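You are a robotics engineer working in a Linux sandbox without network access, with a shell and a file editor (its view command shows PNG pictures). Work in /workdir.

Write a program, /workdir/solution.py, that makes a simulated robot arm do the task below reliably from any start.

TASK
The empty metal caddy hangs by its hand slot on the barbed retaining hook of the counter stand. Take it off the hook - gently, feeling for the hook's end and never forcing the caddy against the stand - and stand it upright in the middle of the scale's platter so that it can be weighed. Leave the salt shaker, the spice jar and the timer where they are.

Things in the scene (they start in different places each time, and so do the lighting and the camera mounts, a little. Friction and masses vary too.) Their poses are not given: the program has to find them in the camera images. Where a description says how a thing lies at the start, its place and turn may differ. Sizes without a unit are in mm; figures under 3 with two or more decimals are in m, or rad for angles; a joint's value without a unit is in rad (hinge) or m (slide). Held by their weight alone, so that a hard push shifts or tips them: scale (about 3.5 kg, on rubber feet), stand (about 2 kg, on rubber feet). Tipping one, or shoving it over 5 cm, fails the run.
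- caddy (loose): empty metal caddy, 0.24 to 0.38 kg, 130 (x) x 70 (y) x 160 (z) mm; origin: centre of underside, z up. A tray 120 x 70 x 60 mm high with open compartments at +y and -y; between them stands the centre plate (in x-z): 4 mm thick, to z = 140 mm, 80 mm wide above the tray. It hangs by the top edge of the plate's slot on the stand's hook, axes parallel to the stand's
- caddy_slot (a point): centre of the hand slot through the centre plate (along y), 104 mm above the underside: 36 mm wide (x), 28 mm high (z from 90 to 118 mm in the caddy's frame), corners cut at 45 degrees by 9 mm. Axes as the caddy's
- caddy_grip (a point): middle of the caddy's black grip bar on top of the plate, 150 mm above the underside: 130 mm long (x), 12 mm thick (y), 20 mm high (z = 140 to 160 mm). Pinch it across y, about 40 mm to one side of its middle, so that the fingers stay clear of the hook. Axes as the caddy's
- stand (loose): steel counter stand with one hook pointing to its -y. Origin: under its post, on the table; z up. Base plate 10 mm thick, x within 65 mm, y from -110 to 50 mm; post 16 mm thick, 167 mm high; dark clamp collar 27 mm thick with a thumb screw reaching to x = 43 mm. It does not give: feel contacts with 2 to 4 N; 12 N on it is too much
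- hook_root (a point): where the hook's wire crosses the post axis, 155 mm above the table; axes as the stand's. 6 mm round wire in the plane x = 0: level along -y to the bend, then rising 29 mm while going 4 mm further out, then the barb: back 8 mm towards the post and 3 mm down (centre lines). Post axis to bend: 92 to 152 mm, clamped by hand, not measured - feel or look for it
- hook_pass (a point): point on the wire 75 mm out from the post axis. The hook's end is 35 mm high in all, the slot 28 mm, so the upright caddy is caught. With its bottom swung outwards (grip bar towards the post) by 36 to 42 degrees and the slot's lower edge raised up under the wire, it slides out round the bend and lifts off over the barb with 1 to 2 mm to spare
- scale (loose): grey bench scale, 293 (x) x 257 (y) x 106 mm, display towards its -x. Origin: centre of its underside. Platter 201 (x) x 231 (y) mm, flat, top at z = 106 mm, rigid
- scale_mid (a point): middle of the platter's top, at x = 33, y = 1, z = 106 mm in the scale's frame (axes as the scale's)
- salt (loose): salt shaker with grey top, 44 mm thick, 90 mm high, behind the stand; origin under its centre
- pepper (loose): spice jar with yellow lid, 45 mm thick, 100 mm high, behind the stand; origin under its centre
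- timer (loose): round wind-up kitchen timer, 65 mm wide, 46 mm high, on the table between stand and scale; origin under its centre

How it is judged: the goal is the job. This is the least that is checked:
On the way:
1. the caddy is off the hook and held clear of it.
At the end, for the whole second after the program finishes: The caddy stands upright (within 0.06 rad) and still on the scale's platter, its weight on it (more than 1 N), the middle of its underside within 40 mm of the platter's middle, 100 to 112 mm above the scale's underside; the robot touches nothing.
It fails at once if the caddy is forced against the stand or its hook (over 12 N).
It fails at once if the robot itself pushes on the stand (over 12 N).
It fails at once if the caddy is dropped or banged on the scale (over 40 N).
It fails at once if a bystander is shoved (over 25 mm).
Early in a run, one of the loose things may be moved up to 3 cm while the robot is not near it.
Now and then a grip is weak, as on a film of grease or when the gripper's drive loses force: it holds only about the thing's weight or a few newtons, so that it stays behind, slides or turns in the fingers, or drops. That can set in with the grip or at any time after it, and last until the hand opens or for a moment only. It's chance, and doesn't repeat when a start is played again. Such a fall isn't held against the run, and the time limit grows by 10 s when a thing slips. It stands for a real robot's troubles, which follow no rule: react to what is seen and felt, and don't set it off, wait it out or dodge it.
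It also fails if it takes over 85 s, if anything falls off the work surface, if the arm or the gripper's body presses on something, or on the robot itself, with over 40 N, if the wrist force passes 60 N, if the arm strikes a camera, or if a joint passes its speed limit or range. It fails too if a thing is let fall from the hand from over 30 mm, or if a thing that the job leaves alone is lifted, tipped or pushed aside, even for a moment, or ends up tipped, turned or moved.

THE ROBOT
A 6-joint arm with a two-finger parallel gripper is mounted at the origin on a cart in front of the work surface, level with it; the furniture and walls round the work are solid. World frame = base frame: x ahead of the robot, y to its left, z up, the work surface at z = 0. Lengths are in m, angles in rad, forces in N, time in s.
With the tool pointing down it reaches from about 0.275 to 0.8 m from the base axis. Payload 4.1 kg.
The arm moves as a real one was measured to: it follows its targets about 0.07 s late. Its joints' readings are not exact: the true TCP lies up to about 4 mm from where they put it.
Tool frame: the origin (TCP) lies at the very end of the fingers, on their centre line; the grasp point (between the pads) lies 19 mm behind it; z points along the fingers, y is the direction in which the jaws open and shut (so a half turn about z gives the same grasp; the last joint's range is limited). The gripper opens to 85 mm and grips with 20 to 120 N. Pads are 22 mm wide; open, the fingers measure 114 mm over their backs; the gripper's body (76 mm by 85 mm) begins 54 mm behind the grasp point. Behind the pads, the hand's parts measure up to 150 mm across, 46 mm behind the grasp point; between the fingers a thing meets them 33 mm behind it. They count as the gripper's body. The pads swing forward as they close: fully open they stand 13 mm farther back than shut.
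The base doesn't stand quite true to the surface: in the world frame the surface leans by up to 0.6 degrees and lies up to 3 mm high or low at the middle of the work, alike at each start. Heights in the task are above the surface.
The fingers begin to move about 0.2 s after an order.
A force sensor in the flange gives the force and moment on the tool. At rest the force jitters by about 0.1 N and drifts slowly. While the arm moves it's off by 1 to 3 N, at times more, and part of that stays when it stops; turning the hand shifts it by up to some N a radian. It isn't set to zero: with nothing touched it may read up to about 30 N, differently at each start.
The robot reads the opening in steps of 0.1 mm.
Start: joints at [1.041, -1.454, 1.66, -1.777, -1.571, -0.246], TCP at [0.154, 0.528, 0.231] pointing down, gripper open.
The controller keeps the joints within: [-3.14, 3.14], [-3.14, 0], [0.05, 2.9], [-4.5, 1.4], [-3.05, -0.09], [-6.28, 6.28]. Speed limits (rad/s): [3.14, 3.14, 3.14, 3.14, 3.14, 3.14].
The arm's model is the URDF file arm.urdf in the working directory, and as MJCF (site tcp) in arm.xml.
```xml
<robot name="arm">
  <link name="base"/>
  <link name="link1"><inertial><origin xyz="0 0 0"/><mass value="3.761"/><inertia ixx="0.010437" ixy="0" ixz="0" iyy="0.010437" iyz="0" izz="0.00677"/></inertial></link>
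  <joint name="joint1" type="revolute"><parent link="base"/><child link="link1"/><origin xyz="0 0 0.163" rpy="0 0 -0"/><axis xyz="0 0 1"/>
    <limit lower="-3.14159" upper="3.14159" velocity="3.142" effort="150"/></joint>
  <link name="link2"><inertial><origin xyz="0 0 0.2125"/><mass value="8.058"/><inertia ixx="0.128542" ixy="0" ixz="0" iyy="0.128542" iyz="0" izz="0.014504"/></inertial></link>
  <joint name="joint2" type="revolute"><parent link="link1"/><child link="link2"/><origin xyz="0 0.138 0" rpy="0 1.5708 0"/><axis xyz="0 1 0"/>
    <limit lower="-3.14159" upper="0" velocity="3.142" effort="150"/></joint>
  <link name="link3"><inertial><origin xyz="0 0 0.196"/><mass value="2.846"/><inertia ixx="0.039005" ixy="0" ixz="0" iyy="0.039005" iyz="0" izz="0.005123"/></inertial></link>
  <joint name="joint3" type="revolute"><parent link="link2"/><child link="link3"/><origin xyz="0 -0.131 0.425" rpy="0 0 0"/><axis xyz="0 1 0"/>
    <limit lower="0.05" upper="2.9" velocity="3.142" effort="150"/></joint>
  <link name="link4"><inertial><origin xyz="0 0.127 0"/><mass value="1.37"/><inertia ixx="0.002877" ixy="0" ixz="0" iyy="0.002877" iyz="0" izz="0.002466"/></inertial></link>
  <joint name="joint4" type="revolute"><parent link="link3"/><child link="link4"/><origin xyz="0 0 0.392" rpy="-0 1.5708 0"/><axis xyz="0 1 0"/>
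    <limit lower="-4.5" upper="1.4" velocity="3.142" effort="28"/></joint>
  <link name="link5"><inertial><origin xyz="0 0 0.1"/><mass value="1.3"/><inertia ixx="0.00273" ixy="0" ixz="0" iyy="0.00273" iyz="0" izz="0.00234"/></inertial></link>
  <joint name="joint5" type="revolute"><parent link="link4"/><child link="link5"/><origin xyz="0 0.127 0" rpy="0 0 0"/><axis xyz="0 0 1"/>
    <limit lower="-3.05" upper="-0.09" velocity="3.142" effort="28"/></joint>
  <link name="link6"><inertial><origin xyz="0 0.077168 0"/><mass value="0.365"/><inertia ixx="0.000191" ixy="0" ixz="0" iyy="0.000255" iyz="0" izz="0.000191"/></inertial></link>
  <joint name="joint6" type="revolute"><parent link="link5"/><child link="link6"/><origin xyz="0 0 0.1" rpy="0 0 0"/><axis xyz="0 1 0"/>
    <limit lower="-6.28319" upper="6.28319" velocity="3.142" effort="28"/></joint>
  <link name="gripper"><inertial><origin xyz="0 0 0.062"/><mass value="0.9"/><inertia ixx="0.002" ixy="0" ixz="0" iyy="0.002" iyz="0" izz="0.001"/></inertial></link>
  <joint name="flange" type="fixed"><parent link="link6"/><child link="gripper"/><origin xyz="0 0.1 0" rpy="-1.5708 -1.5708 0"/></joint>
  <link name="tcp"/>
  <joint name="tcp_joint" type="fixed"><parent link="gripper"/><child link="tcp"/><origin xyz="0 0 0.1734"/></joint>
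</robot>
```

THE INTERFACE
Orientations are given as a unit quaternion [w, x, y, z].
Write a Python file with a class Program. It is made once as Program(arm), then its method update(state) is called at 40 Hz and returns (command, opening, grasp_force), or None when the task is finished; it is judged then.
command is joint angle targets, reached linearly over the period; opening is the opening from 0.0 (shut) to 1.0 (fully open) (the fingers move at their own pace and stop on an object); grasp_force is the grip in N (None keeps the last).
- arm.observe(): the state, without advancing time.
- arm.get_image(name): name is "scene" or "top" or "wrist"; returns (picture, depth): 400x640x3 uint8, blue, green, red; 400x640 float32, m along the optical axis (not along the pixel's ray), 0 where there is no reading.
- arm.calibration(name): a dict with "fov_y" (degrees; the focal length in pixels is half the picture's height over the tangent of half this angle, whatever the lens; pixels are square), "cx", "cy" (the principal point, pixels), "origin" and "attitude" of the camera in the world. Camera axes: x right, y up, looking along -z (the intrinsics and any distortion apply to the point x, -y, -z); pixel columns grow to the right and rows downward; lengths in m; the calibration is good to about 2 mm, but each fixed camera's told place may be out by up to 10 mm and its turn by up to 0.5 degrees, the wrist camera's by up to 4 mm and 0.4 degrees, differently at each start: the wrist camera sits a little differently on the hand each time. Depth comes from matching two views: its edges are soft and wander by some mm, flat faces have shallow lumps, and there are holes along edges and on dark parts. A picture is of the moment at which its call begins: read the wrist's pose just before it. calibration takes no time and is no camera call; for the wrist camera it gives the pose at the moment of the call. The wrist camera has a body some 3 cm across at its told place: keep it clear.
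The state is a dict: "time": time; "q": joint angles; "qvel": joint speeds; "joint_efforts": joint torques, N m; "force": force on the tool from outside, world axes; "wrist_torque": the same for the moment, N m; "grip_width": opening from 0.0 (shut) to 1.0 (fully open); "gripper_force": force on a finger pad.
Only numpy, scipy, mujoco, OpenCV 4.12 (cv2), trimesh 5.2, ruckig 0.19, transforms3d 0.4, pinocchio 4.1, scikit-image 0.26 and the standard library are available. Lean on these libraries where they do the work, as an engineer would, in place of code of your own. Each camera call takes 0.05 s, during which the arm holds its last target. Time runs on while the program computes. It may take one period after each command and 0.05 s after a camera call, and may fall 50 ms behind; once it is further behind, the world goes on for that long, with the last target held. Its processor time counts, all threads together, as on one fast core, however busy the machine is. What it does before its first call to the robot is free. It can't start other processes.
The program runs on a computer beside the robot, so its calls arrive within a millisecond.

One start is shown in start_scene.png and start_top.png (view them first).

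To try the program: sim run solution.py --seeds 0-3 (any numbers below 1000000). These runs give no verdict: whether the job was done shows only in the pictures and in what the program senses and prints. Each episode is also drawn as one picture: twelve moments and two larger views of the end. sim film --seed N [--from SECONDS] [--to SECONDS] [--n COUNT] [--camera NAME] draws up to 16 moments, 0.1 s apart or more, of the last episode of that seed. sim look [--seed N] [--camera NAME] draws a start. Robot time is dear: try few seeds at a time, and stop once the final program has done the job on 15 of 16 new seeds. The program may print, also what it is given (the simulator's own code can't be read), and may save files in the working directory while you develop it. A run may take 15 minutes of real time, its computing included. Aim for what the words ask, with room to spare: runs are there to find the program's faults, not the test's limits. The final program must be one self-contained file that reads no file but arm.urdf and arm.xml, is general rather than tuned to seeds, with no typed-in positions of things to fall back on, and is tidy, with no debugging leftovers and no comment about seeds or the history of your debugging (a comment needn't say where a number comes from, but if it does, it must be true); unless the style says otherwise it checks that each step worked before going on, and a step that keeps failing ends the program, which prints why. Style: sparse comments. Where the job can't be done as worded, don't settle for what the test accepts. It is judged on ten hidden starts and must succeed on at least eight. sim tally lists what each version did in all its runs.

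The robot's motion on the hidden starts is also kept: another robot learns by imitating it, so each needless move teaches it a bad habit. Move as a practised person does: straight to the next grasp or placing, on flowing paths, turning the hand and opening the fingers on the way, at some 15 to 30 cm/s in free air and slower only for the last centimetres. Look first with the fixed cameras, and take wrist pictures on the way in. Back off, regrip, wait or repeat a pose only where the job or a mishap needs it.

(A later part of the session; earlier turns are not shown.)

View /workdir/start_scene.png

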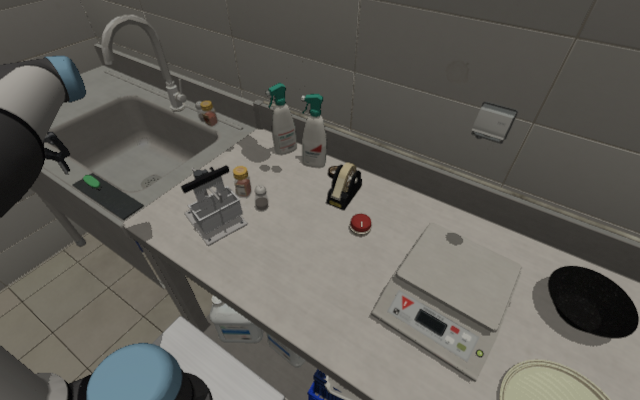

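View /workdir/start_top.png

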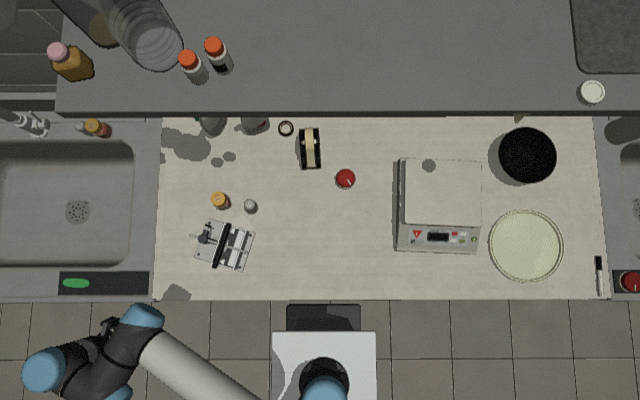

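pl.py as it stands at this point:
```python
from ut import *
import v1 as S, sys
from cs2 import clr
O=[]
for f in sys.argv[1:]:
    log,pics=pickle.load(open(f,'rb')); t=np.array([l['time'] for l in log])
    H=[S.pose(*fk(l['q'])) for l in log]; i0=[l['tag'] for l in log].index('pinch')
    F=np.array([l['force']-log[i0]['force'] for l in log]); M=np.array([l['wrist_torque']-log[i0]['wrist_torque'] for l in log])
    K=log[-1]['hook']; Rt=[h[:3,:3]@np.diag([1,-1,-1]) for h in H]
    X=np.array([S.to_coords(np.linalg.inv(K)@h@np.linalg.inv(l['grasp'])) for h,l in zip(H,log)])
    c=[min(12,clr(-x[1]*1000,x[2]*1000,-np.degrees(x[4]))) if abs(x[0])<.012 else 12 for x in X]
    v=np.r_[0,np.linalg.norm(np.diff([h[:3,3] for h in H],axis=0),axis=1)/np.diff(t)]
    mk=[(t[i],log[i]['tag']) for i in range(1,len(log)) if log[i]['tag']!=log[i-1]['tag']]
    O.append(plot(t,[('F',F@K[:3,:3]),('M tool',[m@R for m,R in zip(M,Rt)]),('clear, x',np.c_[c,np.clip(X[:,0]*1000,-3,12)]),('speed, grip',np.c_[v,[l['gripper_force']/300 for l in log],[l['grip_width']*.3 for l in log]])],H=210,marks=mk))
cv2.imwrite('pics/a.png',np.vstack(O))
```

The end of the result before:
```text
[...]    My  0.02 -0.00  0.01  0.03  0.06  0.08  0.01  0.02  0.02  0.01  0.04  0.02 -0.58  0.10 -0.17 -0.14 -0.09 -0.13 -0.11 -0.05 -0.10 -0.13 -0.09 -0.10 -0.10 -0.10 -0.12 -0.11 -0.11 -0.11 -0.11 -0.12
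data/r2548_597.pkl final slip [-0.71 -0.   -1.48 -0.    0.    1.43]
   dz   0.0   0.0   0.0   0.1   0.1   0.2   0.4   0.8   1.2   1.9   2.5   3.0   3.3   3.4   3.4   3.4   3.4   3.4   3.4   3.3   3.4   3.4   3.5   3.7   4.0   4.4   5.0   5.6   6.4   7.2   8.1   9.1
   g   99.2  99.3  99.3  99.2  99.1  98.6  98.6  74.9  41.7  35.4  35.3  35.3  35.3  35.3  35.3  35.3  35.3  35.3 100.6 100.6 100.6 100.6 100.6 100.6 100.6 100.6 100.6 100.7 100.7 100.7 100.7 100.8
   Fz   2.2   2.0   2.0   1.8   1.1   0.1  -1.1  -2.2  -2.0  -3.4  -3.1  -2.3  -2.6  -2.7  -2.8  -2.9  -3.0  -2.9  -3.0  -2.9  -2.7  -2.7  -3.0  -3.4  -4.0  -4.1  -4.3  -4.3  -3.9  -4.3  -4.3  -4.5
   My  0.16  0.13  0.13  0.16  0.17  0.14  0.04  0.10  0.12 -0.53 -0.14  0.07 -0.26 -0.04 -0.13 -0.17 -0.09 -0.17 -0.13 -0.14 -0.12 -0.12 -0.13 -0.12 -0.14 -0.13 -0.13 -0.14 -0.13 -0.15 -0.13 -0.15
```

```bash
cd /workdir && grep -n -i "grip\|grasp" v1.py | head -40; ls old data | head -80
```

```text
18:GRIP_FORCE = 100.0
113:BAR_GRASP = pose(np.array([-40, 0, 27]) * MM, np.diag([1, -1, -1]))
348:    """The path steers the caddy's frame; self.grasp is the tool's pose in that frame."""
356:        self.grasp = BAR_GRASP
369:        self.q = self.kinematics.inverse(from_coords(self.path.here) @ self.grasp, self.q)
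370:        return self.q, self.opening, GRIP_FORCE
378:        return self.hand @ inv(self.grasp)
380:    def set_grasp(self, grasp):
383:        delta = to_coords(from_coords(here) @ self.grasp @ inv(grasp)) - here
385:        self.grasp = grasp
413:        self.path = Path(to_coords(self.hand @ inv(self.grasp)))
475:            if self.state["gripper_force"] > 0.5 * GRIP_FORCE:
478:        if not 7 < self.state["grip_width"] * 85 < 15:
480:        yield from self.check_grasp()
482:    def check_grasp(self):
484:        caddy = fit_caddy(view, view.hand @ inv(self.grasp))
487:        self.set_grasp(inv(caddy) @ view.hand)
502:        yield from self.check_grasp()
534:        caddy = fit_caddy(view, view.hand @ inv(self.grasp))
537:        self.set_grasp(inv(caddy) @ view.hand)
555:        while self.state["grip_width"] < 0.3:
data:
e1207.pkl
e1208.pkl
g0_1043.pkl
g1_1045.pkl
g2_1046.pkl
g3_1042.pkl
g4_1077.pkl
g5_1074.pkl
r2020_3126.pkl
r2023_7597.pkl
r2024_17847.pkl
r2025_5199.pkl
r2296_7045.pkl
r2522_7045.pkl
r2548_597.pkl

old:
r1453_7922.pkl
r1455_2031.pkl
r1536_17847.pkl
r1538_597.pkl
r1539_3126.pkl
r1540_7045.pkl
r1570_7429.pkl
r1578_4175.pkl
r1581_434.pkl
r1594_7597.pkl
```

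```bash
cd /workdir && sed -i "s/, 'final slip'.*$/)/" t10.py && python3 t10.py old/r*.pkl; sed -n 462,505p v1.py
```

```bash
cd /workdir && cat > short.py <<'E'


_S = Program
class Program(_S):
    rows = []
    def update(s, st):
        r = super().update(st)
        if s.rows or st['gripper_force'] > 50:
            h = s.hand
            s.rows.append((h[2, 3] * 1000, st['gripper_force'], st['grip_width'] * 85, st['force'][2], st['wrist_torque'] @ h[:3, 1]))
        if len(s.rows) > 21:
            a = np.array(s.rows); a[:, 0] -= a[0, 0]; a[:, 3:] -= a[2, 3:]
            for n, v, f in zip(('dz', 'g ', 'w ', 'Fz', 'My'), a.T, ('%5.1f',) * 4 + ('%5.2f',)): print(n, ' '.join(f % x for x in v))
            return None
        return r
E
cat solution.py short.py > devS.py; sim run devS.py --seeds 2-4; sim run devS.py --seeds 2-4
```

```text
old/r1453_7922.pkl
   dz   0.0   0.0   0.1   0.1   0.1   0.1   0.1   0.2   0.4   0.6   1.0   1.5   2.2   3.0   3.9   4.8   5.7   6.6   7.5   8.3   9.0   9.6  10.0  10.4  10.6  10.6  10.7  10.7  10.7  10.7  10.7  10.6
   g   99.4  99.3  99.3  99.3  99.3  99.3  99.2  99.2  99.0  98.8  98.8  98.8  98.8  98.8  98.8  98.8  98.8  98.8  98.8  98.8  98.8  98.8  98.8  98.8  98.8  98.8  98.8  98.7  98.7  98.7  98.7  98.7
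   Fz   2.2   1.9   1.6   1.7   1.7   1.4   1.0  -0.1  -1.7  -2.7  -2.8  -2.8  -2.6  -2.5  -2.8  -2.2  -2.7  -2.7  -2.5  -2.5  -1.9  -2.1  -1.8  -2.2  -2.9  -3.3  -4.0  -2.9  -3.0  -2.9  -3.2  -2.7
   My  0.08  0.03  0.05  0.04  0.06  0.08  0.13  0.13  0.02 -0.13 -0.13 -0.08 -0.11 -0.10 -0.11 -0.12 -0.10 -0.11 -0.11 -0.13 -0.13 -0.10 -0.09 -0.12 -0.12 -0.14 -0.15 -0.13 -0.15 -0.11 -0.11 -0.11
old/r1455_2031.pkl
   dz   0.0   0.0   0.1   0.0   0.1   0.1   0.1   0.2   0.4   0.7   1.1   1.6   2.4   3.2   4.1   5.1   6.1   7.0   7.9   8.8   9.5  10.1  10.6  10.9  11.2  11.3  11.3  11.3  11.2  11.2  11.2  11.2
   g   99.4  99.2  99.2  99.2  99.2  99.2  99.2  99.1  98.9  98.7  98.7  98.7  98.7  98.7  98.7  98.7  98.7  98.7  98.7  98.7  98.7  98.7  98.7  98.7  98.7  98.7  98.7  98.7  98.7  98.7  98.6  98.6
   Fz   1.7   1.7   1.7   1.4   1.4   1.1   0.0  -0.8  -2.5  -3.8  -4.8  -5.0  -4.8  -4.7  -5.3  -5.0  -4.7  -4.7  -4.3  -4.9  -4.3  -4.0  -3.2  -3.5  -4.1  -4.2  -4.2  -4.1  -3.8  -4.3  -4.5  -3.7
   My  0.16  0.13  0.16  0.15  0.16  0.19  0.23  0.15  0.01 -0.14 -0.20 -0.15 -0.14 -0.16 -0.16 -0.15 -0.15 -0.16 -0.15 -0.15 -0.15 -0.14 -0.13 -0.13 -0.13 -0.13 -0.15 -0.14 -0.15 -0.14 -0.14 -0.14
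old/r1536_17847.pkl
   dz   0.0   0.0   0.0   0.0   0.0   0.1   0.1   0.2   0.4   0.7   1.1   1.7   2.5   3.3   4.3   5.3   6.3   7.3   8.2   9.1   9.8  10.4  10.9  11.2  11.5  11.6  11.6  11.6  11.6  11.6  11.6  11.6
   g   97.3  97.2  97.3  97.3  97.3  97.3  97.2  97.2  97.2  97.2  97.2  97.2  97.2  97.2  97.2  97.2  97.2  97.2  97.2  97.2  97.2  97.2  97.2  97.2  97.2  97.2  97.2  97.2  97.2  97.2  97.2  97.2
   Fz   1.6   1.2   1.0   0.9   0.9   0.4  -0.1  -1.1  -2.2  -3.8  -4.1  -4.3  -4.2  -4.1  -3.6  -3.4  -3.4  -3.8  -3.3  -4.1  -4.3  -4.7  -3.7  -3.8  -3.7  -3.5  -3.3  -3.8  -4.0  -4.1  -4.1  -4.5
   My  0.12  0.08  0.08  0.08  0.10  0.12  0.15  0.07 -0.05 -0.17 -0.17 -0.14 -0.16 -0.14 -0.12 -0.13 -0.15 -0.09 -0.10 -0.09 -0.10 -0.08 -0.10 -0.09 -0.09 -0.12 -0.11 -0.11 -0.10 -0.09 -0.09 -0.10
old/r1538_597.pkl
   dz   0.0   0.0   0.1   0.0   0.0   0.1   0.1   0.2   0.4   0.7   1.0   1.6   2.3   3.1   4.0   5.0   6.0   6.9   7.8   8.7   9.4  10.0  10.5  10.9  11.1  11.2  11.2  11.2  11.2  11.2  11.1  11.1
   g   99.2  99.3  99.3  99.3  99.3  99.2  99.1  99.0  98.8  98.6  98.5  98.5  98.5  98.5  98.5  98.5  98.6  98.6  98.6  98.6  98.6  98.6  98.6  98.6  98.6  98.6  98.6  98.6  98.6  98.6  98.6  98.6
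   Fz   1.9   1.5   1.4   1.4   1.1   1.0   0.4  -0.6  -1.6  -3.4  -3.7  -3.4  -3.8  -4.0  -3.7  -4.3  -4.6  -4.4  -3.7  -3.8  -3.7  -3.6  -3.4  -3.4  -3.2  -3.4  -3.2  -3.7  -3.9  -3.7  -3.3  -3.3
   My  0.18  0.11  0.10  0.12  0.13  0.17  0.21  0.16  0.06 -0.09 -0.19 -0.12 -0.14 -0.14 -0.14 -0.13 -0.13 -0.14 -0.15 -0.16 -0.15 -0.15 -0.16 -0.14 -0.14 -0.16 -0.14 -0.14 -0.13 -0.15 -0.13 -0.14
old/r1539_3126.pkl
   dz   0.0   0.0   0.0   0.0   0.0   0.0   0.1   0.2   0.4   0.7   1.2   1.8   2.5   3.4   4.4   5.4   6.4   7.5   8.4   9.3  10.1  10.7  11.2  11.5  11.8  11.9  11.9  11.9  11.9  11.9  11.9  11.8
   g   97.3  97.3  97.3  97.3  97.3  97.3  97.3  97.2  97.2  97.2  97.2  97.2  97.2  97.2  97.2  97.2  97.2  97.2  97.2  97.2  97.2  97.2  97.2  97.2  97.2  97.2  97.2  97.2  97.2  97.2  97.2  97.2
   Fz   1.8   1.4   1.0   0.8   0.9   0.3  -0.6  -1.7  -3.0  -4.0  -4.2  -4.4  -4.9  -4.6  -3.9  -4.3  -4.2  -4.2  -3.9  -4.2  -3.9  -3.6  -4.1  -4.1  -3.5  -3.1  -3.8  -3.5  -3.0  -3.5  -3.5  -4.1
   My -0.02 -0.04 -0.03 -0.03 -0.03  0.01  0.05  0.06 -0.06 -0.22 -0.24 -0.16 -0.18 -0.16 -0.14 -0.14 -0.19 -0.14 -0.12 -0.13 -0.17 -0.15 -0.14 -0.10 -0.16 -0.15 -0.11 -0.11 -0.09 -0.08 -0.09 -0.09
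old/r1540_7045.pkl
   dz   0.0   0.0   0.0   0.0   0.0   0.1   0.1   0.2   0.4   0.7   1.1   1.7   2.4   3.2   4.2   5.2   6.2   7.1   8.1   8.9   9.7  10.3  10.8  11.2  11.4  11.5  11.5  11.5  11.5  11.5  11.5  11.4
   g   99.4  99.2  99.2  99.2  99.2  99.2  99.2  99.2  99.0  98.8  98.8  98.8  98.8  98.8  98.8  98.8  98.8  98.8  98.8  98.8  98.8  98.8  98.8  98.8  98.8  98.8  98.8  98.8  98.8  98.7  98.7  98.7
   Fz   2.0   1.7   1.6   1.5   1.4   1.4   0.5  -0.6  -1.6  -2.8  -3.1  -3.4  -3.3  -3.4  -3.7  -3.0  -2.7  -2.9  -2.5  -2.6  -3.1  -2.6  -2.2  -1.8  -2.5  -3.3  -3.0  -2.9  -2.8  -3.0  -3.2  -2.7
   My  0.06  0.01  0.03  0.03  0.04  0.07  0.10  0.09  0.00 -0.13 -0.18 -0.11 -0.14 -0.12 -0.12 -0.13 -0.12 -0.10 -0.10 -0.10 -0.10 -0.12 -0.11 -0.11 -0.11 -0.11 -0.10 -0.11 -0.11 -0.10 -0.12 -0.11
old/r1570_7429.pkl
   dz   0.0   0.1   0.1   0.1   0.1   0.1   0.1   0.2   0.4   0.7   1.1   1.7   2.4   3.2   4.1   5.1   6.0   7.0   7.9   8.7   9.4  10.0  10.5  10.8  11.1  11.1  11.2  11.2  11.2  11.2  11.2  11.1
   g   99.3  99.1  99.1  99.1  99.1  99.1  99.1  99.0  98.9  98.8  98.8  98.8  98.8  98.8  98.8  98.7  98.7  98.7  98.7  98.7  98.7  98.7  98.7  98.7  98.6  98.6  98.6  98.6  98.6  98.5  98.5  98.5
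   Fz   0.6   0.6   0.2   0.1   0.2   0.2  -0.7  -1.6  -3.1  -4.4  -5.5  -4.7  -4.6  -5.3  -5.3  -4.9  -4.2  -4.0  -3.4  -3.2  -3.7  -4.3  -4.0  -4.1  -3.9  -3.4  -3.9  -3.7  -3.3  -3.2  -3.5  -4.1
   My  0.15  0.11  0.14  0.14  0.14  0.17  0.19  0.12  0.01 -0.12 -0.13 -0.11 -0.11 -0.09 -0.09 -0.11 -0.12 -0.13 -0.14 -0.14 -0.12 -0.12 -0.13 -0.12 -0.10 -0.12 -0.11 -0.15 -0.13 -0.13 -0.13 -0.11
old/r1578_4175.pkl
   dz   0.0   0.0   0.1   0.1   0.1   0.1   0.1   0.2   0.4   0.7   1.0   1.6   2.3   3.1   4.0   5.0   5.9   6.9   7.8   8.6   9.3   9.9  10.4  10.8  11.0  11.0  11.1  11.1  11.1  11.1  11.0  11.0
   g   99.3  99.2  99.2  99.2  99.2  99.2  99.1  99.0  98.8  98.6  98.6  98.6  98.6  98.6  98.6  98.6  98.6  98.6  98.6  98.6  98.6  98.6  98.6  98.6  98.6  98.6  98.6  98.6  98.6  98.6  98.6  98.6
   Fz   2.1   1.7   1.5   1.6   1.4   1.0   0.3  -0.6  -1.6  -3.1  -2.7  -2.7  -2.5  -2.9  -3.0  -3.7  -3.6  -3.0  -2.6  -2.7  -2.5  -2.3  -2.4  -2.8  -3.1  -3.1  -2.2  -2.3  -2.5  -2.2  -3.0  -2.4
   My  0.11  0.06  0.08  0.06  0.07  0.10  0.17  0.15  0.00 -0.15 -0.17 -0.14 -0.12 -0.12 -0.15 -0.14 -0.16 -0.17 -0.15 -0.15 -0.17 -0.17 -0.16 -0.15 -0.17 -0.16 -0.16 -0.16 -0.15 -0.14 -0.15 -0.13
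old/r1581_434.pkl
   dz   0.0   0.0   0.1   0.0   0.1   0.1   0.1   0.2   0.4   0.7   1.1   1.8   2.5   3.4   4.3   5.4   6.4   7.4   8.3   9.2  10.0  10.6  11.1  11.5  11.7  11.8  11.9  11.9  11.8  11.8  11.8  11.8
   g   99.2  99.2  99.2  99.2  99.2  99.2  99.1  98.9  98.7  98.6  98.6  98.6  98.6  98.6  98.6  98.6  98.6  98.6  98.6  98.6  98.6  98.6  98.6  98.6  98.6  98.6  98.6  98.6  98.6  98.6  98.6  98.6
   Fz   2.8   2.1   1.9   2.0   1.9   1.6   0.9  -0.2  -1.3  -2.6  -2.2  -2.6  -2.2  -2.2  -2.1  -1.9  -2.7  -2.5  -2.3  -2.4  -2.2  -1.5  -2.2  -2.2  -1.5  -1.8  -2.2  -2.2  -1.7  -2.1  -1.8  -2.1
   My  0.13  0.07  0.08  0.08  0.09  0.12  0.15  0.09 -0.01 -0.13 -0.11 -0.10 -0.11 -0.10 -0.09 -0.08 -0.09 -0.07 -0.09 -0.07 -0.08 -0.07 -0.08 -0.08 -0.09 -0.10 -0.08 -0.09 -0.09 -0.08 -0.09 -0.08
old/r1594_7597.pkl
   dz   0.0   0.0   0.1   0.1   0.1   0.1   0.1   0.2   0.4   0.7   1.0   1.6   2.3   3.2   4.1   5.1   6.1   7.1   8.0   8.8   9.6  10.2  10.7  11.0  11.3  11.4  11.4  11.4  11.3  11.3  11.3  11.3
   g   99.3  99.3  99.3  99.3  99.3  99.3  99.2  99.0  98.8  98.6  98.5  98.5  98.5  98.5  98.6  98.6  98.6  98.6  98.6  98.6  98.6  98.6  98.6  98.6  98.6  98.6  98.6  98.6  98.6  98.6  98.6  98.6
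   Fz   0.4   0.2  -0.2  -0.2  -0.2  -0.5  -1.0  -1.8  -3.1  -4.3  -4.6  -5.0  -4.0  -3.8  -4.1  -4.3  -4.5  -4.8  -4.8  -5.2  -4.2  -4.0  -3.2  -3.5  -3.6  -4.0  -4.2  -4.4  -4.6  -3.9  -4.1  -4.0
   My  0.20  0.18  0.19  0.21  0.20  0.25  0.25  0.16  0.07 -0.09 -0.17 -0.12 -0.12 -0.13 -0.11 -0.11 -0.13 -0.14 -0.12 -0.12 -0.12 -0.15 -0.15 -0.15 -0.16 -0.14 -0.14 -0.16 -0.15 -0.15 -0.14 -0.16
        self.hook = None if guess is None else fit_hook(view, guess, self.caddy)
        if self.hook is None:
            raise Mishap("the hook's end is not in sight")
        yield from self.finish(0.3)

    def pinch(self):
        self.opening = 0.0
        yield from self.finish()
        view = self.fixed_view("top")
        platter = find_platter(view, find_table(view))
        if platter is not None:
            self.platter = platter
        for _ in range(40):
            if self.state["gripper_force"] > 0.5 * GRIP_FORCE:
                break
            yield
        if not 7 < self.state["grip_width"] * 85 < 15:
            raise Mishap("the fingers missed the bar")
        yield from self.check_grasp()

    def check_grasp(self):
        view = yield from self.wrist_view()
        caddy = fit_caddy(view, view.hand @ inv(self.grasp))
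        if caddy is None:
            raise Mishap("the caddy is not in the hand")
        self.set_grasp(inv(caddy) @ view.hand)
        yield
        hook = fit_hook(view, self.hook, caddy)
        if hook is not None:
            self.hook = hook

    def on_hook(self, out, up, tilt):
        """Caddy pose with the slot so far (mm) beyond and above the bend."""
        return self.hook @ from_coords([0, -out * MM, up * MM, 0, -tilt, 0])

    def slide_out(self):
        out = -local(self.hook, self.path.here[:3])[1] / MM
        self.path.to(self.on_hook(out, 0, 0), 0.55)
        self.path.to(self.on_hook(1, 0.5, TILT), 1.9, 0.15)
        yield from self.finish(0.3)
        yield from self.check_grasp()
        self.path.to(self.on_hook(2.5, 0.5, TILT), 0.35)

    def feel_for_end(self):
```

```text
seed 2: ran (6.0 s)
  peaks (forces smoothed over 0.04 s; joint_speed as a share of its limit): {'wrist_N': 3.89, 'joint_speed': 0.2}
  printed:
    dz   0.0   0.1   0.1   0.1   0.1   0.2   0.4   0.7   1.2   1.8   2.6   3.5   4.6   5.8   7.0   8.2   9.4  10.5  11.6  13.6  13.8  14.1
    g   99.2  99.3  99.3  99.2  99.1  98.9  98.7  98.5  98.5  98.5  98.5  98.5  98.5  98.5  98.5  98.5  98.5  98.5  98.5  98.5  98.5  98.5
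    w   10.3  10.3  10.3  10.3  10.3  10.3  10.3  10.3  10.3  10.3  10.3  10.3  10.3  10.3  10.3  10.3  10.3  10.3  10.3  10.3  10.3  10.3
    Fz   0.3   0.0   0.0  -0.2  -0.9  -2.1  -3.3  -5.1  -6.0  -6.0  -5.4  -5.7  -5.7  -5.7  -5.4  -5.2  -4.9  -5.2  -4.8  -5.3  -5.7  -5.6
    My  0.01 -0.00  0.00  0.02  0.04 -0.01 -0.13 -0.28 -0.35 -0.29 -0.29 -0.29 -0.28 -0.28 -0.27 -0.28 -0.26 -0.28 -0.27 -0.22 -0.29 -0.32
seed 3: ran (5.58 s)
  peaks (forces smoothed over 0.04 s; joint_speed as a share of its limit): {'wrist_N': 3.41, 'joint_speed': 0.2}
  printed:
    dz   0.0   0.1   0.1   0.1   0.1   0.2   0.4   0.7   1.2   1.8   2.6   3.5   4.6   5.7   6.8   8.0   9.2  10.3  11.3  13.3  13.5  13.8
    g   99.4  99.3  99.3  99.3  99.2  99.1  99.0  98.9  98.9  98.9  98.9  98.9  98.9  98.9  98.9  98.9  98.9  98.9  98.9  98.8  98.8  98.8
    w   10.4  10.4  10.4  10.4  10.4  10.4  10.4  10.4  10.4  10.4  10.4  10.4  10.4  10.4  10.4  10.4  10.4  10.4  10.4  10.4  10.4  10.4
    Fz   1.0   0.3   0.0  -0.2  -0.8  -2.0  -3.3  -4.8  -4.6  -4.3  -4.6  -4.2  -4.3  -4.7  -4.2  -3.8  -3.3  -4.1  -4.8  -3.7  -4.5  -4.7
    My  0.02 -0.01  0.00  0.04  0.08  0.10 -0.00 -0.13 -0.17 -0.12 -0.13 -0.12 -0.12 -0.12 -0.11 -0.12 -0.10 -0.10 -0.11 -0.07 -0.10 -0.15
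seed 4: ran (5.85 s)
  peaks (forces smoothed over 0.04 s; joint_speed as a share of its limit): {'wrist_N': 3.29, 'joint_speed': 0.23}
  printed:
    dz   0.0   0.0   0.0   0.1   0.1   0.3   0.5   0.8   1.2   1.9   2.7   3.7   4.8   6.0   7.2   8.4   9.6  10.7  11.8  13.8  14.1  14.4
    g   99.4  99.3  99.3  99.3  99.2  99.0  98.8  98.7  98.7  98.7  98.7  98.7  98.7  98.7  98.7  98.6  98.6  98.6  98.6  98.6  98.6  98.6
    w   10.3  10.3  10.3  10.3  10.3  10.3  10.3  10.3  10.3  10.3  10.3  10.3  10.3  10.3  10.3  10.3  10.3  10.3  10.3  10.3  10.3  10.3
    Fz   0.4   0.1   0.0  -0.3  -1.0  -2.2  -3.3  -4.4  -4.5  -4.9  -4.7  -5.6  -5.8  -6.4  -5.2  -5.2  -5.0  -4.6  -4.2  -4.8  -5.4  -5.7
    My  0.05 -0.01  0.00  0.03  0.04  0.02 -0.11 -0.24 -0.26 -0.18 -0.19 -0.17 -0.18 -0.16 -0.16 -0.17 -0.16 -0.17 -0.16 -0.08 -0.15 -0.20
seed 2 drawn, picture: /workdir/pics/film_29_2.png
seed 3 drawn, picture: /workdir/pics/film_29_3.png
seed 4 drawn, picture: /workdir/pics/film_29_4.png
3 run
seed 2: ran (6.0 s)
  peaks (forces smoothed over 0.04 s; joint_speed as a share of its limit): {'wrist_N': 3.89, 'joint_speed': 0.2}
  printed:
    dz   0.0   0.1   0.1   0.1   0.1   0.2   0.4   0.7   1.2   1.8   2.6   3.5   4.6   5.8   7.0   8.2   9.4  10.5  11.6  13.6  13.8  14.1
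    g   99.2  99.3  99.3  99.2  99.1  98.9  98.7  98.5  98.5  98.5  98.5  98.5  98.5  98.5  98.5  98.5  98.5  98.5  98.5  98.5  98.5  98.5
    w   10.3  10.3  10.3  10.3  10.3  10.3  10.3  10.3  10.3  10.3  10.3  10.3  10.3  10.3  10.3  10.3  10.3  10.3  10.3  10.3  10.3  10.3
    Fz   0.3   0.0   0.0  -0.2  -0.9  -2.1  -3.3  -5.1  -6.0  -6.0  -5.4  -5.7  -5.7  -5.7  -5.4  -5.2  -4.9  -5.2  -4.8  -5.3  -5.7  -5.6
    My  0.01 -0.00  0.00  0.02  0.04 -0.01 -0.13 -0.28 -0.35 -0.29 -0.29 -0.29 -0.28 -0.28 -0.27 -0.28 -0.26 -0.28 -0.27 -0.22 -0.29 -0.32
seed 3: ran (5.58 s)
  peaks (forces smoothed over 0.04 s; joint_speed as a share of its limit): {'wrist_N': 3.41, 'joint_speed': 0.2}
  printed:
    dz   0.0   0.1   0.1   0.1   0.1   0.2   0.4   0.7   1.2   1.8   2.6   3.5   4.6   5.7   6.8   8.0   9.2  10.3  11.3  13.3  13.5  13.8
    g   99.4  99.3  99.3  99.3  99.2  99.1  99.0  98.9  98.9  98.9  98.9  98.9  98.9  98.9  98.9  98.9  98.9  98.9  98.9  98.8  98.8  98.8
    w   10.4  10.4  10.4  10.4  10.4  10.4  10.4  10.4  10.4  10.4  10.4  10.4  10.4  10.4  10.4  10.4  10.4  10.4  10.4  10.4  10.4  10.4
    Fz   1.0   0.3   0.0  -0.2  -0.8  -2.0  -3.3  -4.8  -4.6  -4.3  -4.6  -4.2  -4.3  -4.7  -4.2  -3.8  -3.3  -4.1  -4.8  -3.7  -4.5  -4.7
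    My  0.02 -0.01  0.00  0.04  0.08  0.10 -0.00 -0.13 -0.17 -0.12 -0.13 -0.12 -0.12 -0.12 -0.11 -0.12 -0.10 -0.10 -0.11 -0.07 -0.10 -0.15
seed 4: ran (5.85 s)
  peaks (forces smoothed over 0.04 s; joint_speed as a share of its limit): {'wrist_N': 3.29, 'joint_speed': 0.23}
  printed:
    dz   0.0   0.0   0.0   0.1   0.1   0.3   0.5   0.8   1.2   1.9   2.7   3.7   4.8   6.0   7.2   8.4   9.6  10.7  11.8  13.8  14.1  14.4
    g   99.4  99.3  99.3  99.3  99.2  99.0  98.8  98.7  98.7  98.7  98.7  98.7  98.7  98.7  98.7  98.6  98.6  98.6  98.6  98.6  98.6  98.6
    w   10.3  10.3  10.3  10.3  10.3  10.3  10.3  10.3  10.3  10.3  10.3  10.3  10.3  10.3  10.3  10.3  10.3  10.3  10.3  10.3  10.3  10.3
    Fz   0.4   0.1   0.0  -0.3  -1.0  -2.2  -3.3  -4.4  -4.5  -4.9  -4.7  -5.6  -5.8  -6.4  -5.2  -5.2  -5.0  -4.6  -4.2  -4.8  -5.4  -5.7
    My  0.05 -0.01  0.00  0.03  0.04  0.02 -0.11 -0.24 -0.26 -0.18 -0.19 -0.17 -0.18 -0.16 -0.16 -0.17 -0.16 -0.17 -0.16 -0.08 -0.15 -0.20
seed 2 drawn, picture: /workdir/pics/film_32_2.png
seed 3 drawn, picture: /workdir/pics/film_32_3.png
seed 4 drawn, picture: /workdir/pics/film_32_4.png
3 run
```

```bash
cd /workdir && cat > weak.py <<'E'


_W = Program
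class Program(_W):
    t_grip = None; over = False; case = None
    def update(s, st):
        if s.t_grip is None and st['gripper_force'] > 50: s.t_grip = st['time']
        kind, start = CASE
        on = s.t_grip is not None and not s.over and st['time'] >= s.t_grip + start - 0.2
        if on and kind == 'grease' and st['grip_width'] > 0.1:
            st = dict(st, gripper_force=s.force)
        r = super().update(st)
        if r is None or not on: return r
        if r[1] > 0: s.over = True; return r
        return r[0], 11.95 / 85, r[2]
E
mk(){ (cat solution.py devtail.py weak.py; echo "CASE=('$1',$2)") > devW.py; sim run devW.py --seeds $3 | cut -c1-330; }
mk drive 2.0 11; mk grease 0.0 12; mk grease 5.9 13
```

```text
seed 11: stopped at 37.17 s: the program stopped with an error, or used up its computing time (37.17 s, 0.17 s of it while the program computed)
  peaks (forces smoothed over 0.04 s; joint_speed as a share of its limit): {'wrist_N': 17.24, 'joint_speed': 0.25}
  printed:
    Traceback (most recent call last):
      File "/workdir/devW.py", line 1069, in update
        r = super().update(st)
      File "/workdir/devW.py", line 1052, in update
        s.dump()
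        ~~~~~~^^
      File "/workdir/devW.py", line 1056, in dump
        _pk.dump((s.log, s.arm.pics), open(f, 'wb')); print(f, 'checks', getattr(s, 'checks', None), 'swing', s.swing, 'end', to_coords(inv(s.platter) @ s.caddy) * _SC, 'hooks', np.array([to_coords(inv(s.hook) @ h)[:3] * 1000 for h in s.hooks]).ravel(), 'shift', s.camera_shift * 1000, 'cpu', np.sort([l['cpu'] for l in s.log])[-8
        ~~~~~~~~^^^^^^^^^^^^^^^^^^^^^^^^^^^^^^^^^^^^
    OSError: [Errno 27] File too large
    5.7 s: something is in the way
    7.2 s: the caddy touched before the hook's end
    16.9 s: something is in the way
    18.3 s: something is in the way
    28.4 s: something is in the way
    28.8 s: the grip gave way
    36.9 s: the grip gave way
    Giving up: the grip gave way.
seed 11 drawn, picture: /workdir/pics/film_33_11.png
1 run
seed 12: ran (20.65 s, 0.2 s of it while the program computed)
  peaks (forces smoothed over 0.04 s; joint_speed as a share of its limit): {'wrist_N': 4.58, 'joint_speed': 0.46}
  printed:
    4.3 s: the caddy slipped
    The caddy stands on the platter.
    /workdir/data/r2850_6616.pkl checks None swing 0.0 end [ -0.11   0.76 103.85  -9.47  -0.58   0.02] hooks [-0.48  0.73  0.66  0.42  0.21  0.63  0.    0.72  0.    0.    0.    0.  ] shift [-0.91 -0.97  2.83] cpu [ 33.54  34.99  36.73  37.57  70.22  77.08 377.19 416.37]
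seed 12 drawn, picture: /workdir/pics/film_34_12.png
1 run
seed 13: ran (13.5 s)
  peaks (forces smoothed over 0.04 s; joint_speed as a share of its limit): {'wrist_N': 6.85, 'joint_speed': 0.32}
  printed:
    10.1 s: the caddy slipped
    10.6 s: the caddy can't be made out between the fingers
    10.8 s: the caddy can't be made out between the fingers
    11.1 s: the caddy can't be made out between the fingers
    11.4 s: the caddy can't be made out between the fingers
    11.7 s: the caddy can't be made out between the fingers
    11.9 s: the caddy can't be made out between the fingers
    Giving up: the caddy can't be made out between the fingers.
    /workdir/data/r2872_4171.pkl checks None swing 0.0 end [  55.48 -675.08   40.36 -177.14   -1.01    0.39] hooks [-0.13  0.27  0.45  0.27  0.3   0.74  0.    0.88  0.    0.    0.    0.  ] shift [ 0.76 -2.98  1.47] cpu [ 38.92  39.08  46.77  47.4   48.2   55.96  93.3  194.71]
seed 13 drawn, picture: /workdir/pics/film_35_13.png
1 run
```

View /workdir/pics/film_33_11.png

View /workdir/pics/film_35_13.png

```bash
cd /workdir && sim film --seed 11 --from 5.0 --to 20 --n 16 --camera wrist; python3 pl.py data/r2872_4171.pkl data/r2850_6616.pkl; ls -la data | tail -5
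```

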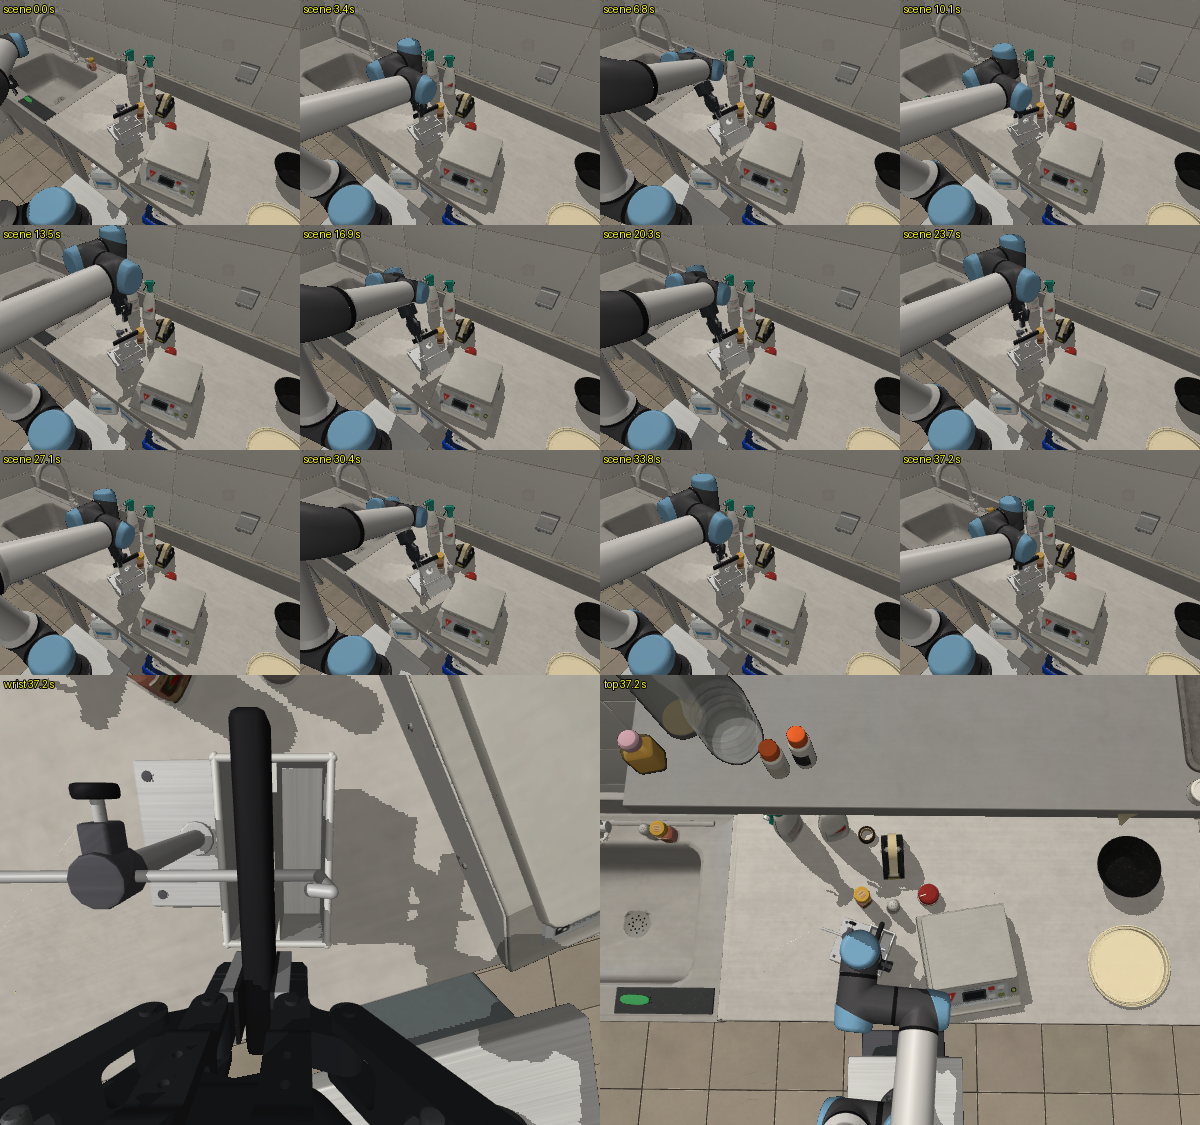

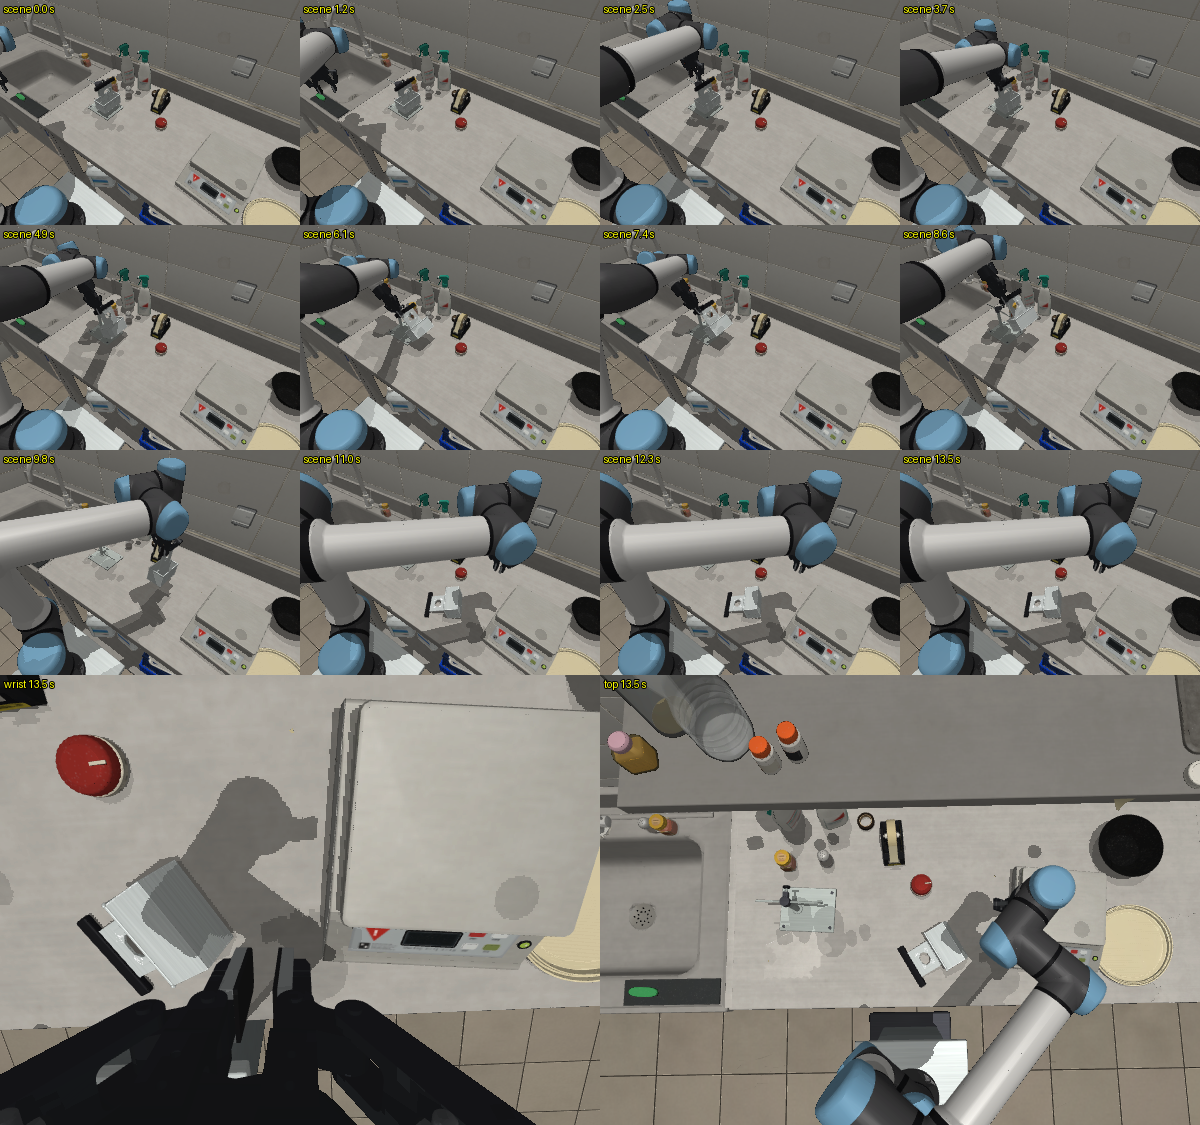

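```text
picture: /workdir/pics/part_1_11.png
-rw-r--r-- 1 agent agent 42028180 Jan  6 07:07 r2522_7045.pkl
-rw-r--r-- 1 agent agent 47458270 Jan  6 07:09 r2548_597.pkl
-rw-r--r-- 1 agent agent 67108864 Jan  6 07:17 r2821_11583.pkl
-rw-r--r-- 1 agent agent 38138815 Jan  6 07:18 r2850_6616.pkl
-rw-r--r-- 1 agent agent 32575638 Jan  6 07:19 r2872_4171.pkl
```

View /workdir/pics/part_1_11.png

```bash
cd /workdir && sim look --help; sim look --seed 11 --camera top
```

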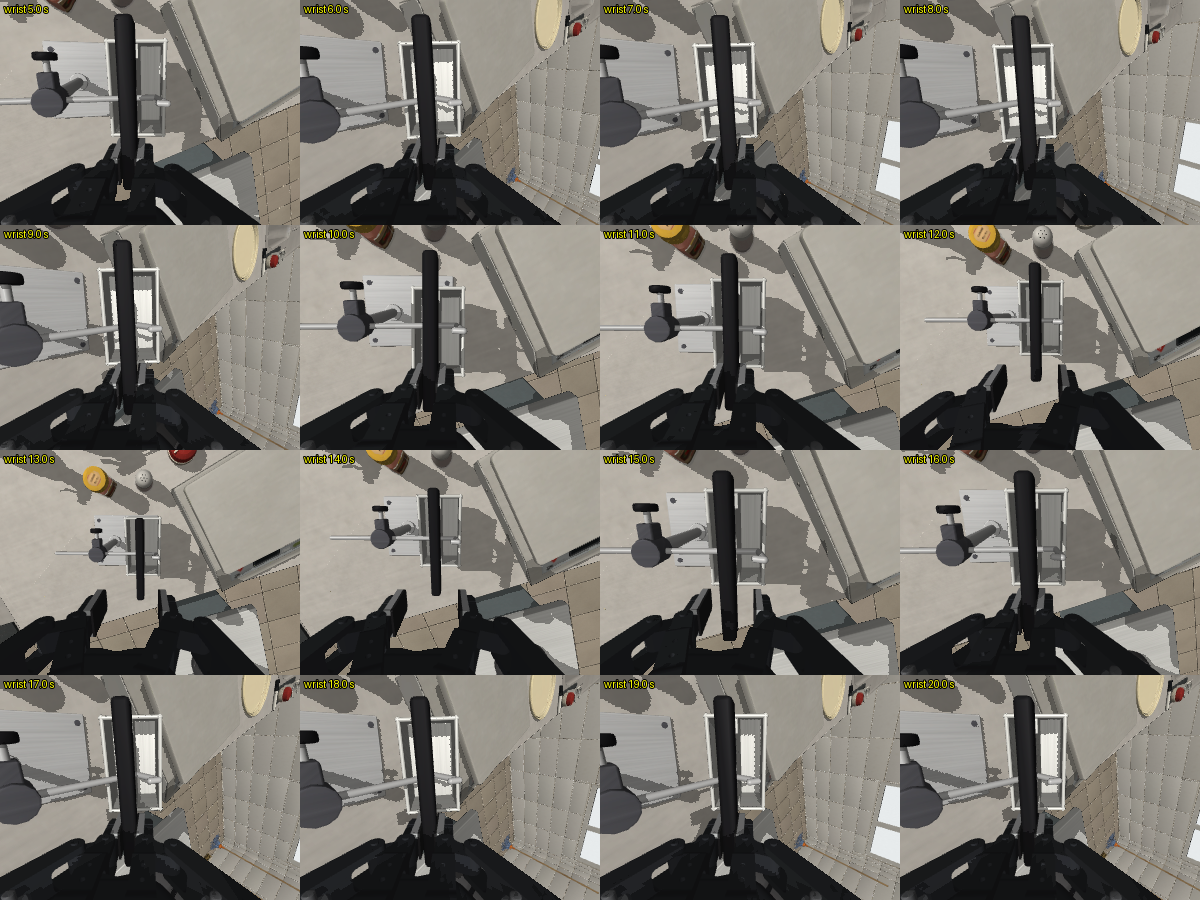

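```text
usage: sim look [-h] [--seed SEED] [--camera CAMERA]

options:
  -h, --help       show this help message and exit
  --seed SEED
  --camera CAMERA
picture: /workdir/pics/look_5.png
```

View /workdir/pics/look_5.png

```bash
cd /workdir && cat cs2.py; cat ut.py; cat ed.py
```

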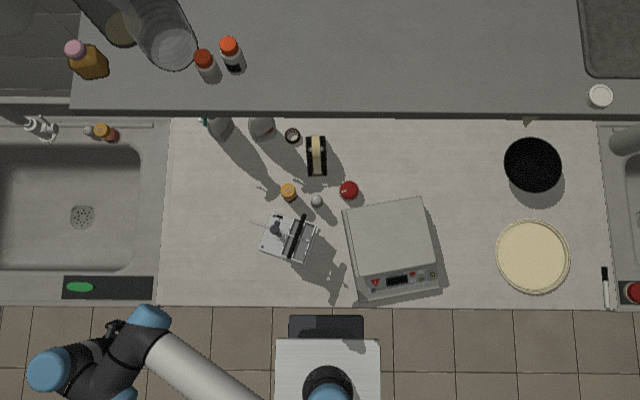

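```text
import numpy as np
pts=np.array([[-150,0],[0,0],[4,29],[-4,26.]])
W=np.vstack([np.linspace(a,b,int(np.linalg.norm(b-a)*5)) for a,b in zip(pts,pts[1:])])
boxes=[(-2,2,-104,-14),(-2,2,14,36),(-6,6,36,56),(31.5,36,-104,-42),(-36,-31.5,-104,-42),(-35,35,-104,-100)]
def clr(s,z,th):
    t=np.radians(th); a=(W[:,0]-s)*np.cos(t)+(W[:,1]-z)*np.sin(t); b=-(W[:,0]-s)*np.sin(t)+(W[:,1]-z)*np.cos(t)
    return min(np.hypot(np.maximum(0,np.maximum(n0-a,a-n1)),np.maximum(0,np.maximum(u0-b,b-u1))).min()-3 for n0,n1,u0,u1 in boxes)
mj=lambda t:(lambda t:t**3*(10-15*t+6*t*t))(np.clip(t,0,1))
if __name__=='__main__':
  for th in (42,47,48):
    S=np.arange(0,12,.1); print(th,'contact',[round(S[np.argmax([clr(s,z,th)<0 for s in S])],1) for z in (-2,0,2,4)])
    S=np.arange(-8,14,.25)
    print([(z,S[np.argmax([clr(s,z,th) for s in S])].item(),round(max(clr(s,z,th) for s in S).item(),1)) for z in range(0,30,3)])
  th=48
  for t in np.arange(0,2.3,.1):
    x=np.array([7.7,1,th])+np.array([-9.5,0,0])*mj(t/.6)+np.array([0,19,0])*mj((t-.05)/1.1)+np.array([7,22,0])*mj((t-.7)/.9)+np.array([30,55,0])*mj((t-1.05)/1.1)+np.array([450,0,0])*mj((t-1.3)/2.3)+np.array([0,0,-th])*mj((t-1.4)/1.6)
    print(round(t,1),x.round(1),round(clr(*x),1), 'lowest',round(155+x[1]-104*np.cos(np.radians(x[2]))-35*np.sin(np.radians(x[2]))))
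import numpy as np, cv2, pickle, glob
from scipy.spatial.transform import Rotation as Rot
def camR(c):
    w,x,y,z=c['attitude']; return Rot.from_quat([x,y,z,w]).as_matrix()@np.diag([1,-1,-1.])
def foc(c): return 200/np.tan(np.radians(c['fov_y'])/2)
def cloud(dp,c):
    v,u=np.mgrid[:400,:640]; f=foc(c)
    P=np.stack([(u-c['cx'])/f*dp,(v-c['cy'])/f*dp,dp],-1)
    return P@camR(c).T+c['origin']
def proj(P,c):
    p=(P-c['origin'])@camR(c); f=foc(c)
    return np.stack([p[...,0]/p[...,2]*f+c['cx'],p[...,1]/p[...,2]*f+c['cy']],-1)
def hm(z,ok,lo=-.02,hi=.25):
    o=cv2.applyColorMap(np.clip((z-lo)/(hi-lo)*255,0,255).astype(np.uint8),cv2.COLORMAP_TURBO); o[~ok]=0; return o
import mujoco
_m=mujoco.MjModel.from_xml_path('/workdir/arm.xml'); _d=mujoco.MjData(_m)
def fk(q):
    _d.qpos[:]=q; mujoco.mj_kinematics(_m,_d); return _d.site_xpos[0].copy(), _d.site_xmat[0].reshape(3,3).copy()
def plot(t,series,W=1800,H=260,marks=()):
    out=[]
    for name,Y in series:
        Y=np.array(Y,float).reshape(len(t),-1); im=np.full((H,W,3),255,np.uint8); lo,hi=np.nanmin(Y),np.nanmax(Y)+1e-9
        X=((np.array(t)-t[0])/(t[-1]-t[0])*(W-70)+60)
        for v in np.linspace(lo,hi,6):
            y=int(H-10-(v-lo)/(hi-lo)*(H-30)); cv2.line(im,(60,y),(W,y),(220,220,220)); cv2.putText(im,'%.3g'%v,(0,y+4),0,.45,(0,0,0))
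        for s in range(int(t[0])+1,int(t[-1])+1):
            x=int((s-t[0])/(t[-1]-t[0])*(W-70)+60); cv2.line(im,(x,0),(x,H),(220,220,220)); cv2.putText(im,str(s),(x,H-1),0,.4,(0,0,0))
        for tm,lab in marks:
            x=int((tm-t[0])/(t[-1]-t[0])*(W-70)+60); cv2.line(im,(x,0),(x,H),(0,160,200)); cv2.putText(im,lab,(x,28),0,.4,(0,100,150))
        for j in range(Y.shape[1]):
            cv2.polylines(im,[np.c_[X,H-10-(Y[:,j]-lo)/(hi-lo)*(H-30)].astype(np.int32)],False,[(0,0,255),(0,160,0),(255,0,0),(0,0,0),(200,0,200)][j%5],1,cv2.LINE_AA)
        cv2.putText(im,name,(70,14),0,.55,(0,0,0)); out.append(im)
    return np.vstack(out)
class Ed:
    def __init__(s,f): s.f=f; s.s=open(f).read()
    def rep(s,a,b,n=1):
        assert s.s.count(a)==n,(s.s.count(a),a); s.s=s.s.replace(a,b)
    def between(s,a,b,new):
        i=s.s.index(a); j=s.s.index(b,i); s.s=s.s[:i]+new+s.s[j:]
    def save(s): open(s.f,'w').write(s.s)
```

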